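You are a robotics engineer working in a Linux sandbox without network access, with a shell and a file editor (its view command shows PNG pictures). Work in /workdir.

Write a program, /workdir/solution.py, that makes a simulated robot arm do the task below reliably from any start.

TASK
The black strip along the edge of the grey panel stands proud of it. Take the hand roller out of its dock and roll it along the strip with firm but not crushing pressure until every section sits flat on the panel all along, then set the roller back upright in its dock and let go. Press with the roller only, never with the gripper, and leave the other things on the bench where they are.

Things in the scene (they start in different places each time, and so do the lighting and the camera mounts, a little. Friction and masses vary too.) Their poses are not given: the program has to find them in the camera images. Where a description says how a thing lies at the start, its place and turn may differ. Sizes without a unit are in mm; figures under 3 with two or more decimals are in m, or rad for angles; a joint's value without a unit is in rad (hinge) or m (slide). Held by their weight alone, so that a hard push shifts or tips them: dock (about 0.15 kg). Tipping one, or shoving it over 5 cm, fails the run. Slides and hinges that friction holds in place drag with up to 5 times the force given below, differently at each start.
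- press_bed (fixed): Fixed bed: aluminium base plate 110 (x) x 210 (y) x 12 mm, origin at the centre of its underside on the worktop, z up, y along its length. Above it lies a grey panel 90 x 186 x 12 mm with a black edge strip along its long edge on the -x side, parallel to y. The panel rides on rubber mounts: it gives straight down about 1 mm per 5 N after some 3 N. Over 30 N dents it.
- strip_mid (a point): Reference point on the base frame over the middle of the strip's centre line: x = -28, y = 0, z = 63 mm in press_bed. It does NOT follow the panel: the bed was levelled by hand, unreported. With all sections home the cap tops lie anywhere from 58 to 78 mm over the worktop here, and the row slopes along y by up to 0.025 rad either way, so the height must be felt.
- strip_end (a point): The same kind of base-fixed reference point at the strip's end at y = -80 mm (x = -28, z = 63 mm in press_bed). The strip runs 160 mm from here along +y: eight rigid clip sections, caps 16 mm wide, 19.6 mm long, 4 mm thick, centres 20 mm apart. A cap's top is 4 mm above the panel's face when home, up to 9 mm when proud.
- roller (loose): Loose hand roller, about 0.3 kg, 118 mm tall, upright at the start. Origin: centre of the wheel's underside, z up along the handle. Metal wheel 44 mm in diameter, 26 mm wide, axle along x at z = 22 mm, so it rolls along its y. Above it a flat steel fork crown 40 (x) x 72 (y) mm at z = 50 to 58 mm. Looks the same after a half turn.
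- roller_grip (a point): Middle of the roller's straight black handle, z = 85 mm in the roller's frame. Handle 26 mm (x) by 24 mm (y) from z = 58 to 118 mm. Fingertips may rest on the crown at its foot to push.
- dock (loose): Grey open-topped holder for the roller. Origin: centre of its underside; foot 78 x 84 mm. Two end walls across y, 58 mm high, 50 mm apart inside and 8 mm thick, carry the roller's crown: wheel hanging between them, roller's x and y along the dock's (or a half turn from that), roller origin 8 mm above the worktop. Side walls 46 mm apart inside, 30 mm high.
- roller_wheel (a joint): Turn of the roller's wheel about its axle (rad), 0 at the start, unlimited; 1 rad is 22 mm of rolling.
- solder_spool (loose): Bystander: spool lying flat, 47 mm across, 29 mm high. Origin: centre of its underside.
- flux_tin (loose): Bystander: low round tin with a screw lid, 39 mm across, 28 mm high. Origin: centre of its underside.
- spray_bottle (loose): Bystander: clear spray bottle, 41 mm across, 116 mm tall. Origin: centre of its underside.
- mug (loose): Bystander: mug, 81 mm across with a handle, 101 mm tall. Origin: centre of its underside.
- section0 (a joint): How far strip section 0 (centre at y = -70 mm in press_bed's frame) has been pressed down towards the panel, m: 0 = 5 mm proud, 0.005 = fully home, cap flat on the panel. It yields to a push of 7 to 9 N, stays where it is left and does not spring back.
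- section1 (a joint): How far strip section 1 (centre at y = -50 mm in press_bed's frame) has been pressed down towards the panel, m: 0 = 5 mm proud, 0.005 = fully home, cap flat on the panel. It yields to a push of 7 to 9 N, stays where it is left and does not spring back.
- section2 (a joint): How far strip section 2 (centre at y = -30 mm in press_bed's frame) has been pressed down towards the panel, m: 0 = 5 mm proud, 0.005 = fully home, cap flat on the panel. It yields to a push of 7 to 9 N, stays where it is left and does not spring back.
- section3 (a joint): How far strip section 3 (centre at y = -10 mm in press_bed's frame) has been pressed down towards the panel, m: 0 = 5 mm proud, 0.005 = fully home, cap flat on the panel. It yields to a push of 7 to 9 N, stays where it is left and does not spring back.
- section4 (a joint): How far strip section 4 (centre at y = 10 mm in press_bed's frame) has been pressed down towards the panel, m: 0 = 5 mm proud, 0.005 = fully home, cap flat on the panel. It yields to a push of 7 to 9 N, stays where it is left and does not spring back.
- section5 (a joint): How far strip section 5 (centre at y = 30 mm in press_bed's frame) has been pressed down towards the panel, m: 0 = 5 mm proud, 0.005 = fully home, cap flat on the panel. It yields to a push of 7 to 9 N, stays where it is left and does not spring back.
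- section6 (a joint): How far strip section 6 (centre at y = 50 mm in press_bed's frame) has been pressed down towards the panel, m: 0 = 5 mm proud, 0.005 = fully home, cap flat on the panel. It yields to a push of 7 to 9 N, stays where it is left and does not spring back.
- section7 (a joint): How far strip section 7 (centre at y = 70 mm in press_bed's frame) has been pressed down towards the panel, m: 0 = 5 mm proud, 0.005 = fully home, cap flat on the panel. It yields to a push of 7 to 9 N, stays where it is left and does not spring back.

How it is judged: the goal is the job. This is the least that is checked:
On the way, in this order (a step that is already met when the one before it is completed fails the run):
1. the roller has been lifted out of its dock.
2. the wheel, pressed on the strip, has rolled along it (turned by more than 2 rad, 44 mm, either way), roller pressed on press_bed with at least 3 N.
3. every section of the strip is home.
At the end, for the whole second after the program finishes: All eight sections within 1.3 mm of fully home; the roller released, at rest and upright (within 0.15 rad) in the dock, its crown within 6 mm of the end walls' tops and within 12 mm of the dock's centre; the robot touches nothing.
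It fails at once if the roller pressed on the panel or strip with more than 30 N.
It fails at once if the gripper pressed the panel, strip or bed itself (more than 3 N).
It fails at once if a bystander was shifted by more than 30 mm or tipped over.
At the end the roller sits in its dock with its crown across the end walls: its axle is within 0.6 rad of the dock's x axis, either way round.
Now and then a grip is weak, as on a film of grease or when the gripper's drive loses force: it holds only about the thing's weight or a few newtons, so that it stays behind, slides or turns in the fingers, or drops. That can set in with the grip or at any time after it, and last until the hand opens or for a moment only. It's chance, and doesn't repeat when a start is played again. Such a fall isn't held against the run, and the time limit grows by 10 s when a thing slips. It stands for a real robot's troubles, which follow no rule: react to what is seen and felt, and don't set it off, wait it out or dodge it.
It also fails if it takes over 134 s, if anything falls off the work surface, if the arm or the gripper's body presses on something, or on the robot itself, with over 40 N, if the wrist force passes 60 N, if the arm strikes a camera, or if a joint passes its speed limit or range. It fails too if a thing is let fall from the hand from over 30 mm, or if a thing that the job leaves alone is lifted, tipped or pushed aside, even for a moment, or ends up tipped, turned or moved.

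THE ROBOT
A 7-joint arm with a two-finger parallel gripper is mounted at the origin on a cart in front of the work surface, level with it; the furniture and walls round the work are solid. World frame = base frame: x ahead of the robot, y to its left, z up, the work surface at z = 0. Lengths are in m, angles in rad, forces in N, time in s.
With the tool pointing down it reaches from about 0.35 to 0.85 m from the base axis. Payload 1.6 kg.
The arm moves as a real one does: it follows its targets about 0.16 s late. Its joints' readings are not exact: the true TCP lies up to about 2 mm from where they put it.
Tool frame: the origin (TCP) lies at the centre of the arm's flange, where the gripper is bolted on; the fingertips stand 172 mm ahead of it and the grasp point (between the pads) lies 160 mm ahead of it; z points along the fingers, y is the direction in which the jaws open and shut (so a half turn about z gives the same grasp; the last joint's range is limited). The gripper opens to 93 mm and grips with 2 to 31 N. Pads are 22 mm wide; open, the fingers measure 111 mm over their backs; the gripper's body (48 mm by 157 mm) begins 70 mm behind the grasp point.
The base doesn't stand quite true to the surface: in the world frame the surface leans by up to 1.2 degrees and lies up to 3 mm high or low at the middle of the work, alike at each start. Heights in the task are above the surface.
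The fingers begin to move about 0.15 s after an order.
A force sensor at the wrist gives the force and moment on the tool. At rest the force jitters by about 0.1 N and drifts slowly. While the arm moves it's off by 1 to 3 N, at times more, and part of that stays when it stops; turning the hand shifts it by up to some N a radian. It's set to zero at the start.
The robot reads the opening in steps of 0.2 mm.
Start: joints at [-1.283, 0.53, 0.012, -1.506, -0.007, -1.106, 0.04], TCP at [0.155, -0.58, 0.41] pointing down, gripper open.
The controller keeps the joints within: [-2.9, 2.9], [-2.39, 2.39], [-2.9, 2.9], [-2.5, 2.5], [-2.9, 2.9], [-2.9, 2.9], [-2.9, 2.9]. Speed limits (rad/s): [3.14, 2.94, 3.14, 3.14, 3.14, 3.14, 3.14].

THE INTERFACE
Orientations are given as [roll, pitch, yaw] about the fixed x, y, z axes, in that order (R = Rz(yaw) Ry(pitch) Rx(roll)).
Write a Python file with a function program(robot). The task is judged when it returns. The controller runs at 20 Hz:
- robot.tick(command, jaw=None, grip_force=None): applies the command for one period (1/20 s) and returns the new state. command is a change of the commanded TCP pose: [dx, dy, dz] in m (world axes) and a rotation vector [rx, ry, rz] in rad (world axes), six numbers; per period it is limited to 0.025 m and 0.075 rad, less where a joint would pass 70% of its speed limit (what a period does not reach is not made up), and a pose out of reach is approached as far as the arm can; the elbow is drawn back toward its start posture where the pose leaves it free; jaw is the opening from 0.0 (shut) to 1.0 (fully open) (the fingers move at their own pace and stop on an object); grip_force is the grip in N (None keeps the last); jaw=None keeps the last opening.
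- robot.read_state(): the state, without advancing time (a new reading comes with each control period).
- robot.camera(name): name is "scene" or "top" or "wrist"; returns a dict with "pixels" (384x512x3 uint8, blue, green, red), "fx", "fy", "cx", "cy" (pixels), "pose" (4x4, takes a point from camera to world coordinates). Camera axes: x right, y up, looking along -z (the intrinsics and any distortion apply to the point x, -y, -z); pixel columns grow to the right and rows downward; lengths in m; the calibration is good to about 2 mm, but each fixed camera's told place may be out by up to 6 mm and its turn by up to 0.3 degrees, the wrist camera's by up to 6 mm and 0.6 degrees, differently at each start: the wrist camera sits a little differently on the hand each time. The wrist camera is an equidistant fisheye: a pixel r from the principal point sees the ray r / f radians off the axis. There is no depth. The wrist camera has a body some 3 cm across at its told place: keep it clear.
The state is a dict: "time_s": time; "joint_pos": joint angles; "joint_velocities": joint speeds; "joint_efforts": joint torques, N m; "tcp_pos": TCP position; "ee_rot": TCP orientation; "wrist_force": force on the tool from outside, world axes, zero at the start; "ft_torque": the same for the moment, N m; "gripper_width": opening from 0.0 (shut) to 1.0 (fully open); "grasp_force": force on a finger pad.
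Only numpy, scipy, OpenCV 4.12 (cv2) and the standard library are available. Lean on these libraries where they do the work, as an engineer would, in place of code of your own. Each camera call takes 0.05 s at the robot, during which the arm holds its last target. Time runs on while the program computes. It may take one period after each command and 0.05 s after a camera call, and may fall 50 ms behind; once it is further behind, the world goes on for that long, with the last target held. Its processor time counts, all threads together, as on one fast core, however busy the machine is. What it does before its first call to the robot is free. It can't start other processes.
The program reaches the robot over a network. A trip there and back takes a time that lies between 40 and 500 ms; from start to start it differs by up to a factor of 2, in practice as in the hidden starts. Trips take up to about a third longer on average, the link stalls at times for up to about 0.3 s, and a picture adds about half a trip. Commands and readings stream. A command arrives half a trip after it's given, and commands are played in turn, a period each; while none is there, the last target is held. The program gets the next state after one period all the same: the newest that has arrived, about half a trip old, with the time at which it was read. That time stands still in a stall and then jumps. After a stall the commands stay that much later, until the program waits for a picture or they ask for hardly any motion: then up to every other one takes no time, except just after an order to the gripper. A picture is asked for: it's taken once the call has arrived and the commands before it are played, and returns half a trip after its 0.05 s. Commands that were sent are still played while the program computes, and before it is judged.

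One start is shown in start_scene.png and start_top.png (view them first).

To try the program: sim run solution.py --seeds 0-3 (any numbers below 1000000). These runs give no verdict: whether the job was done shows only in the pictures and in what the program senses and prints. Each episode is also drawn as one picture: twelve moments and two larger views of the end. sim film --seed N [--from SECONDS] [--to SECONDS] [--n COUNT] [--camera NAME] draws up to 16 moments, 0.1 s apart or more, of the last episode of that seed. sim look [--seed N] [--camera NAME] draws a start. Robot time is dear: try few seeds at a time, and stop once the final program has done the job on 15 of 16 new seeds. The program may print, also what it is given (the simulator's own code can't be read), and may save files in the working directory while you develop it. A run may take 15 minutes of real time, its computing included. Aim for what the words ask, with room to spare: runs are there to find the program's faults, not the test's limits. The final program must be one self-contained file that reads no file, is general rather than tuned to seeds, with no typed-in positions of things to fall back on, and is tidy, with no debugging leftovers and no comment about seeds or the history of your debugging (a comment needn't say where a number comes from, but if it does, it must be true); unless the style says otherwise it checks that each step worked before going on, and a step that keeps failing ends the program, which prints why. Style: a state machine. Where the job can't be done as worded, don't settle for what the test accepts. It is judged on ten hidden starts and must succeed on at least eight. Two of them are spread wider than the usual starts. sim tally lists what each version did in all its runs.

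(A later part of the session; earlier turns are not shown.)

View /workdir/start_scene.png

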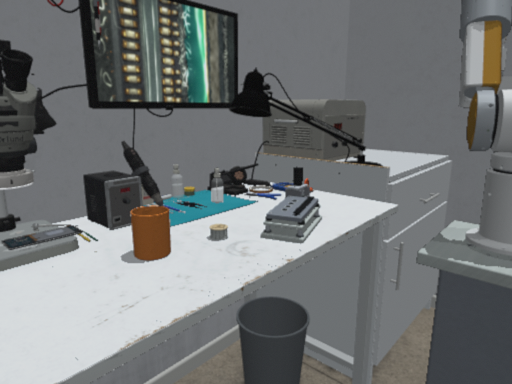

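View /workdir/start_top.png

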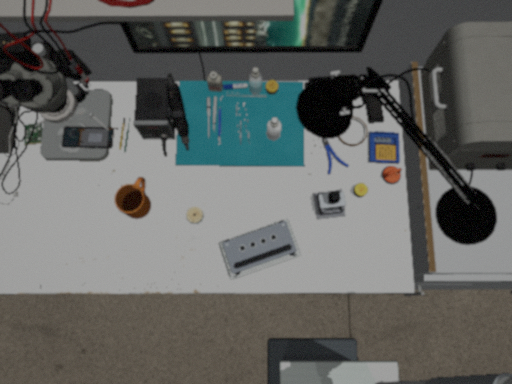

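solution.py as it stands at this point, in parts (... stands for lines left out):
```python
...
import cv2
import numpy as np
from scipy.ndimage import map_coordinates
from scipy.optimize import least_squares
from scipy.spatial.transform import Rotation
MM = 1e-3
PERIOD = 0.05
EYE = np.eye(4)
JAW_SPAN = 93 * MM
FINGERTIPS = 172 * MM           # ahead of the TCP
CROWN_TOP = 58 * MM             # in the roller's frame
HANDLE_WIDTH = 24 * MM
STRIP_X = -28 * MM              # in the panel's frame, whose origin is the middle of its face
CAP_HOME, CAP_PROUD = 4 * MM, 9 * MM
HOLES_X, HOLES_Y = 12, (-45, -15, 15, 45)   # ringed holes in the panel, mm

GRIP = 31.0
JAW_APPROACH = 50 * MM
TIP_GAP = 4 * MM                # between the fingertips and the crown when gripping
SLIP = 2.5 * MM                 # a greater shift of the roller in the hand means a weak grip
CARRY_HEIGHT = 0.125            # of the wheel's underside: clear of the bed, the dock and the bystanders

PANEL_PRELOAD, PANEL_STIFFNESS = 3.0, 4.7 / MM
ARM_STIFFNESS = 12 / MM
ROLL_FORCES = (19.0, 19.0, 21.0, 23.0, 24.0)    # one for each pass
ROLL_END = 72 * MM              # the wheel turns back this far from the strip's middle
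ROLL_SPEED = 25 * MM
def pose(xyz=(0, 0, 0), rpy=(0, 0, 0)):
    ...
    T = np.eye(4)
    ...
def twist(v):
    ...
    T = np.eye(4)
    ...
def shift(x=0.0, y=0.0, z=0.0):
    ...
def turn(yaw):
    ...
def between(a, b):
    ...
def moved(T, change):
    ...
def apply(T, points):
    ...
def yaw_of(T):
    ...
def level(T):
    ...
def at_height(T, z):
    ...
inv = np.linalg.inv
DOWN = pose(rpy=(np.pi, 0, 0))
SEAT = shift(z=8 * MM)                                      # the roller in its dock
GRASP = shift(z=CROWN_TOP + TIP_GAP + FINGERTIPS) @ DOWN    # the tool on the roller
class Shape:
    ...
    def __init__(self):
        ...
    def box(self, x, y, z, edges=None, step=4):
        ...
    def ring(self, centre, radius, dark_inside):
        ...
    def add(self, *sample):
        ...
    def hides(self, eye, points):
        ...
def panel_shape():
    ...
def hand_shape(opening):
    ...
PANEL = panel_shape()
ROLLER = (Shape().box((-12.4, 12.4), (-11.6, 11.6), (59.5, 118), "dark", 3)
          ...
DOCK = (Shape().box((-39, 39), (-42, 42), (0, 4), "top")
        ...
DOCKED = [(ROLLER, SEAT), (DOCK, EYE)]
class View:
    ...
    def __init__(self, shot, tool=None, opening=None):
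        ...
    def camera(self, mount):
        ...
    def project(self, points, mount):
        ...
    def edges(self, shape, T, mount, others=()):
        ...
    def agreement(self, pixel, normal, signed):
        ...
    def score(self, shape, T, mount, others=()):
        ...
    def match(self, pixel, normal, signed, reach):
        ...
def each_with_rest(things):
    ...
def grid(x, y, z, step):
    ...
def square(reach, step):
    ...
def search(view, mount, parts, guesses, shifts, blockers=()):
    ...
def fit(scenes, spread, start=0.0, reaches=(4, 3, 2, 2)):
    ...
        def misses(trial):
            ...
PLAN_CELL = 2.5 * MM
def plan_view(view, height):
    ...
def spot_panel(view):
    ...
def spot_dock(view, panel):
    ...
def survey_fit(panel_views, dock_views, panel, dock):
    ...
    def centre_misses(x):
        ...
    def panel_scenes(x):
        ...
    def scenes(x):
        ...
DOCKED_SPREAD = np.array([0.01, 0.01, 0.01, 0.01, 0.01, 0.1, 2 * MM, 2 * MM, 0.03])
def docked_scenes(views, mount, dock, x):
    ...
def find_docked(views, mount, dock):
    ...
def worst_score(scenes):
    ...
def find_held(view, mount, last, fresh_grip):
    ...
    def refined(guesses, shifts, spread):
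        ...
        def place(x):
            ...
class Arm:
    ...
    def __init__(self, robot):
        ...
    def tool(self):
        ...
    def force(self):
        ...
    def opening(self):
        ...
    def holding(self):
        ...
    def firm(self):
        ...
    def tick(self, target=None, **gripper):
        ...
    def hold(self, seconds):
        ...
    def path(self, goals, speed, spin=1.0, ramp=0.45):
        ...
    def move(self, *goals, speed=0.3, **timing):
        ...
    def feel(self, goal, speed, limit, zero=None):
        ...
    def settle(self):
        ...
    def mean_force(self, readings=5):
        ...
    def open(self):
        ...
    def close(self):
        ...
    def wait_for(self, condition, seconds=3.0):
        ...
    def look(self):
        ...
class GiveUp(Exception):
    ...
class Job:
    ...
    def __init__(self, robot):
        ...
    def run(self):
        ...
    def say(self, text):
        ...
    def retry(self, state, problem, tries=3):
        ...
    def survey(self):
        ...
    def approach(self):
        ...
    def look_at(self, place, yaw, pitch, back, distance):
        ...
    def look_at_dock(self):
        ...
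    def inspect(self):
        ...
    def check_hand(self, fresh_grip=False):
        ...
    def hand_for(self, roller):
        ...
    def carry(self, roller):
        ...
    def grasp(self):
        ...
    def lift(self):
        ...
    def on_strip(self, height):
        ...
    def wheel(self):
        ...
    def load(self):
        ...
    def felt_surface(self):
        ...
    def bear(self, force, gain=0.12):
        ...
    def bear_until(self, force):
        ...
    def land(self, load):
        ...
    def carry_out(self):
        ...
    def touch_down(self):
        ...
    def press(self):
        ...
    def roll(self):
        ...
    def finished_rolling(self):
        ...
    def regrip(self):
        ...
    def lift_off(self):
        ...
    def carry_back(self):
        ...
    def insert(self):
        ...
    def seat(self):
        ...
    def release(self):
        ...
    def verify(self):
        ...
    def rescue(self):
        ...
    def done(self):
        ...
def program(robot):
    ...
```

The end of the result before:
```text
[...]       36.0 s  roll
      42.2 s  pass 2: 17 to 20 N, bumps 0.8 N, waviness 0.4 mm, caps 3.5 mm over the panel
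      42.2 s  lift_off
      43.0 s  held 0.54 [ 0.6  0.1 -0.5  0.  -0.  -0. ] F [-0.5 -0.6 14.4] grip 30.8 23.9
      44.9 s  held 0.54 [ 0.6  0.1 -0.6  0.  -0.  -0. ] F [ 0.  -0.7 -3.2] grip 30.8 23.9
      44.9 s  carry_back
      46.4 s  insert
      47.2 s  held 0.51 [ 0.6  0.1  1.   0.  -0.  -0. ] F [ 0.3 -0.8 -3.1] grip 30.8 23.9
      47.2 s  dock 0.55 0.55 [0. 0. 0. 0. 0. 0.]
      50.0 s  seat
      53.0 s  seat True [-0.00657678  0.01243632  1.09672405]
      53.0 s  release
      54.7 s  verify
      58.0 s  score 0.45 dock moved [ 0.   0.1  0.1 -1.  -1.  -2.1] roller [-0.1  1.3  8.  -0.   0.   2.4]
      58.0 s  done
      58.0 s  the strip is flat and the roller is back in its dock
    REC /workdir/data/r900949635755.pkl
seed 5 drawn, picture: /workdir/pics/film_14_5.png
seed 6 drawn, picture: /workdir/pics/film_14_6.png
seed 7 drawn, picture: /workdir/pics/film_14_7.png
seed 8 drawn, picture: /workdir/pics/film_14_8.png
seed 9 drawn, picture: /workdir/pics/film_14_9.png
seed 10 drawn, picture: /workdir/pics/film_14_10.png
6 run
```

```bash
cd /workdir; sed -i 's/^SLIP = 2.5 \* MM  /SLIP = 3 * MM    /' solution.py
cat > dev.sh <<'E'
#!/bin/bash
# dev.sh seeds [fault]
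cd /workdir; n=dev_${1//[^0-9]/_}; cat solution.py wrap.py > $n.py
if [ -n "$2" ]; then echo "_FAULTS=$2" >> $n.py; cat hook.py >> $n.py; fi
sim run $n.py --seeds $1 > $n.txt; cat $n.txt
python3 - $n.txt <<'P'
import re,shutil,sys
for b in re.split(r'(?m)^(?=seed \d+:)',open(sys.argv[1]).read()):
    m=re.search(r'REC (\S+)',b)
    if m: shutil.move(m[1],'data/s%s.pkl'%re.match(r'seed (\d+)',b)[1])
P
rm $n.py $n.txt
E
cat > hook.py <<'E'
# faults: list of (state, ticks after entering, kind); kind: weak (2 N, seen), hidden (2 N, reading faked), loose (no grip, reading faked), drop
def _hook(j):
    rec=j.arm.robot; tick=rec.tick; rs=rec.read_state; S=dict(n=0,on=None,state=None); say=j.say
    def say2(t):
        if ' ' not in t: S['state']=t; S['n']=0
        say(t)
    j.say=say2
    def fake(st):
        if S['on'] in('hidden','loose') and 0.22<st['gripper_width']<0.3: st=dict(st,grasp_force=30.9)
        return st
    def tick2(c,**k):
        S['n']+=1
        if S['on'] and k.get('jaw'): S['on']=None; print('   [fault off]')
        if not S['on'] and _FAULTS and _FAULTS[0][0]==S['state'] and S['n']>=_FAULTS[0][1]:
            S['on']=_FAULTS.pop(0)[2]; S['t']=0; print('   [fault on]',S['on'])
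        if S['on']:
            S['t']+=1
            if S['on'] in('weak','hidden'): k=dict(k,grip_force=2.0)
            elif S['on']=='loose': k=dict(jaw=24.6/93)
            elif S['t']<14: k=dict(jaw=24.8/93)
            else: k=dict(jaw=0.0); S['on']=None
        return fake(tick(c,**k))
    rec.tick=tick2; rec.read_state=lambda: fake(rs())
E
./dev.sh 11 "[('lift',1,'loose'),('roll',40,'weak'),('lift_off',3,'loose')]" > o1.txt &
./dev.sh 12 "[('roll',30,'hidden')]" > o2.txt &
./dev.sh 13 "[('carry_out',14,'drop')]" > o3.txt &
./dev.sh 14 "[('carry_back',8,'drop')]" > o4.txt & wait; cat o?.txt
```

```text
seed 11: ran (88.76 s, 0.88 s of it while the program computed)
  peaks (forces smoothed over 0.04 s; joint_speed as a share of its limit): {'wrist_N': 21.0, 'joint_speed': 0.48}
  printed:
       0.0 s  survey
       0.0 s  approach
       3.1 s  inspect
      13.8 s  score 0.57 mount [-2.3  2.3  3.7  6.9  5.  -0.1] panel [ 540.6  255.2   55.9    1.8    6.4 -374.4]
      13.8 s  dock [ 481.2   15.5   -2.9    8.1    3.2 -296.2] roller [ 0.5  0.2  8.   0.  -0.   5.3]
      13.8 s  grasp
      19.0 s  held 0.51 [ 0.4  0.6 -0.  -0.  -0.  -0. ] F [0.2 0.4 4.6] grip 31.0 23.9
      19.0 s  lift
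       [fault on] loose
      20.8 s  held 0.53 [  0.4   0.6 -15.5   0.    0.   -0. ] F [0.4 0.1 0.1] grip 30.9 24.6
      20.8 s  the roller slipped as it was lifted
      20.8 s  seat
      25.7 s  seat False [ 0.01721382 -0.03009806 -3.99984972]
      25.7 s  release
       [fault off]
      27.4 s  verify
      30.5 s  score 0.54 dock moved [-0.2 -0.1 -1.  -2.6  3.9 -0.8] roller [ 0.1  0.6  8.   0.   0.  -0.8]
      30.5 s  grasp
      35.3 s  held 0.50 [ 0.4  0.6 -0.   0.  -0.  -0. ] F [1.3 0.8 3.4] grip 31.0 23.9
      35.3 s  lift
      37.0 s  held 0.50 [ 0.4  0.6  0.3  0.  -0.  -0. ] F [ 0.3  0.1 -2.7] grip 30.9 23.9
      37.0 s  carry_out
      39.0 s  touch_down
      39.7 s  held 0.56 [ 0.4  0.6  0.1 -0.  -0.  -0. ] F [ 0.1  0.2 -2.5] grip 30.9 23.9
      42.9 s  touch 7.5
      42.9 s  press
      45.1 s  roll
       [fault on] weak
      47.5 s  the roller slipped while rolling
      47.5 s  regrip
       [fault off]
      50.9 s  held 0.50 [0.8 0.3 4.  0.  0.  0. ] F [ 0.9 -0.6  6.2] grip 34.2 23.9
      50.9 s  press
      51.9 s  roll
      56.0 s  roll
      62.7 s  pass 1: 17 to 20 N, bumps 0.8 N, waviness 0.3 mm, caps 3.2 mm over the panel
      62.7 s  lift_off
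       [fault on] loose
      63.4 s  held 0.51 [ 0.8  0.3  4.5  0.   0.  -0. ] F [-0.   0.5 15.7] grip 30.9 24.4
      65.2 s  held 0.56 [ 0.8  0.3 -7.8  0.  -0.  -0. ] F [0.1 0.  0.2] grip 30.9 24.6
      65.2 s  the roller slipped on the strip
      65.2 s  regrip
       [fault off]
      71.3 s  held 0.53 [ 1.2  0.6  4.  -0.  -0.  -0. ] F [ 0.1  0.2 10.8] grip 37.1 23.9
      71.3 s  lift_off
      72.1 s  held 0.53 [ 1.2  0.6  3.5 -0.  -0.  -0. ] F [ 0.2 -0.2 10.8] grip 37.1 23.9
      73.8 s  held 0.54 [ 1.2  0.6  3.6 -0.  -0.  -0. ] F [ 0.4 -0.2 -2.5] grip 36.0 23.9
      73.8 s  carry_back
      75.5 s  insert
      76.2 s  held 0.53 [ 1.2  0.6  3.3  0.   0.  -0. ] F [ 0.1  0.  -2.4] grip 36.0 23.9
      76.2 s  dock 0.60 0.60 [0. 0. 0. 0. 0. 0.]
      78.9 s  seat
      82.5 s  seat True [ 0.00157359 -0.0008346  -0.21541725]
      82.5 s  release
      84.2 s  verify
      87.2 s  score 0.53 dock moved [  1.9   8.3  -0.1   0.6   0.1 -27.8] roller [ -0.3   3.    8.    0.   -0.  -13.5]
      87.2 s  done
      87.2 s  the strip is flat and the roller is back in its dock
    REC /workdir/data/r138879476173.pkl
seed 11 drawn, picture: /workdir/pics/film_17_11.png
1 run
seed 12: ran (71.14 s, 0.71 s of it while the program computed)
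  peaks (forces smoothed over 0.04 s; joint_speed as a share of its limit): {'wrist_N': 18.94, 'joint_speed': 0.53}
  printed:
       0.0 s  survey
       0.0 s  approach
       3.1 s  inspect
      13.8 s  score 0.55 mount [ 0.3 -1.3 -2.9  2.4  0.  -3. ] panel [512.4 240.2  57.1  30.4  12.3 112.7]
      13.8 s  dock [ 433.8  520.9    2.6    6.4    6.6 -309.3] roller [ 0.8 -0.8  8.  -0.  -0.  -1.7]
      13.8 s  grasp
      18.8 s  held 0.59 [ 0.4 -0.1  0.   0.   0.   0. ] F [-0.6 -0.5  1.4] grip 30.9 23.9
      18.8 s  lift
      20.5 s  held 0.60 [ 0.4 -0.1  0.3  0.   0.  -0. ] F [ 0. -0. -3.] grip 30.9 23.9
      20.5 s  carry_out
      22.4 s  touch_down
      23.3 s  held 0.59 [ 0.4 -0.1 -0.2  0.   0.  -0. ] F [-0.  -0.4 -3. ] grip 30.9 23.9
      26.3 s  touch 7.7
      26.3 s  press
      29.0 s  roll
       [fault on] hidden
      30.9 s  the roller slipped while rolling
      30.9 s  regrip
       [fault off]
      34.5 s  held 0.51 [ 2.4 -0.2  4.   0.   0.  -0. ] F [-0.2  2.6  5.2] grip 30.7 23.9
      34.5 s  press
      35.1 s  roll
      39.6 s  roll
      47.0 s  pass 1: 18 to 20 N, bumps 3.1 N, waviness 0.4 mm, caps 3.5 mm over the panel
      47.0 s  roll
      53.3 s  pass 2: 18 to 21 N, bumps 0.9 N, waviness 0.4 mm, caps 3.5 mm over the panel
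      53.3 s  lift_off
      54.1 s  held 0.55 [ 2.4 -0.2  4.8  0.   0.  -0. ] F [ 0.6 -0.5 16.3] grip 37.0 23.9
      55.8 s  held 0.53 [ 2.4 -0.2  3.8 -0.   0.  -0. ] F [ 0.  -0.4 -3. ] grip 36.0 23.9
      55.8 s  carry_back
      58.2 s  insert
      59.0 s  held 0.56 [ 2.4 -0.2  4.4 -0.   0.  -0. ] F [-0.6 -0.2 -3.2] grip 36.0 23.9
      59.0 s  dock 0.60 0.59 [1. 0. 0. 0. 0. 0.]
      61.8 s  seat
      64.8 s  seat True [-0.00823855  0.00582269  1.10305127]
      64.8 s  release
      66.6 s  verify
      69.6 s  score 0.59 dock moved [  2.2   9.1   1.9   0.8  -1.3 -45.7] roller [ -0.6   2.4   8.    0.    0.  -19.4]
      69.6 s  done
      69.6 s  the strip is flat and the roller is back in its dock
    REC /workdir/data/r82590876858.pkl
seed 12 drawn, picture: /workdir/pics/film_18_12.png
1 run
seed 13: ran (27.12 s, 0.5 s of it while the program computed)
  peaks (forces smoothed over 0.04 s; joint_speed as a share of its limit): {'wrist_N': 4.77, 'joint_speed': 0.53}
  printed:
       0.0 s  survey
       0.0 s  approach
       3.3 s  inspect
      15.1 s  score 0.50 mount [-3.  -0.2 -1.9  1.3  4.8 -0.1] panel [505.9 195.9  54.6   4.8   7.6 150.2]
      15.1 s  dock [ 445.3  455.2    1.1    5.9    5.3 -398.8] roller [ 0.1 -0.5  8.   0.   0.   3.8]
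      15.1 s  grasp
      20.7 s  held 0.47 [-0.3 -0.  -0.   0.  -0.  -0. ] F [ 0.9 -0.3 -2.2] grip 31.0 23.9
      20.7 s  lift
      22.7 s  held 0.48 [-0.3 -0.   0.1  0.  -0.  -0. ] F [ 0.9 -0.4 -3.4] grip 30.9 23.9
      22.7 s  carry_out
       [fault on] drop
      24.5 s  touch_down
      25.6 s  rescue
      25.6 s  giving up: the roller has been dropped
    REC /workdir/data/r989364270675.pkl
seed 13 drawn, picture: /workdir/pics/film_16_13.png
1 run
seed 14: ran (49.03 s, 0.54 s of it while the program computed)
  peaks (forces smoothed over 0.04 s; joint_speed as a share of its limit): {'wrist_N': 18.84, 'joint_speed': 0.46}
  printed:
       0.0 s  survey
       0.0 s  approach
       2.9 s  inspect
      13.5 s  score 0.47 mount [-1.6  1.1  1.5  4.   1.9 -5.7] panel [585.  125.   54.3  -2.3  12.6  51.8]
      13.5 s  dock [512.9 478.6   3.2  11.    5.1 150.4] roller [ 0.2 -0.8  8.  -0.  -0.  -4.7]
      13.5 s  grasp
      18.7 s  held 0.46 [ 0.3  0.3 -0.   0.   0.   0. ] F [-0.5 -0.3  0.9] grip 30.8 23.9
      18.7 s  lift
      20.7 s  held 0.49 [ 0.3  0.3 -0.9  0.   0.   0. ] F [ 0.1  0.2 -3.3] grip 30.8 23.9
      20.7 s  carry_out
      22.9 s  touch_down
      23.8 s  held 0.47 [ 0.3  0.3  0.6  0.   0.  -0. ] F [ 0.2  0.3 -3.2] grip 30.8 23.9
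      26.8 s  touch 8.6
      26.8 s  press
      29.4 s  roll
      35.7 s  pass 1: 15 to 19 N, bumps 9.7 N, waviness 0.3 mm, caps 4.9 mm over the panel
      35.7 s  roll
      42.1 s  pass 2: 16 to 19 N, bumps 1.1 N, waviness 0.3 mm, caps 5.0 mm over the panel
      42.1 s  lift_off
      42.8 s  held 0.48 [ 0.3  0.3  0.4  0.   0.  -0. ] F [-0.3  0.1 14.4] grip 30.8 23.9
      44.7 s  held 0.47 [ 0.3  0.3  0.5  0.   0.  -0. ] F [ 0.1  0.3 -3.3] grip 30.8 23.9
      44.7 s  carry_back
       [fault on] drop
      46.8 s  insert
      47.6 s  rescue
      47.6 s  giving up: the roller has been dropped
    REC /workdir/data/r18115500561.pkl
seed 14 drawn, picture: /workdir/pics/film_15_14.png
1 run
```

```bash
cd /workdir; sim film --seed 11 --from 64 --to 72 --n 12 --camera wrist; python3 -c "
import cv2,numpy as np
cv2.imwrite('m.png',np.vstack([cv2.imread(f'pics/{n}.png')[675:] for n in ('film_16_13','film_15_14')]))"; python3 plot.py 11 44 88
```

View /workdir/m.png

View /workdir/p.png

```text
picture: /workdir/pics/part_0_11.png
```

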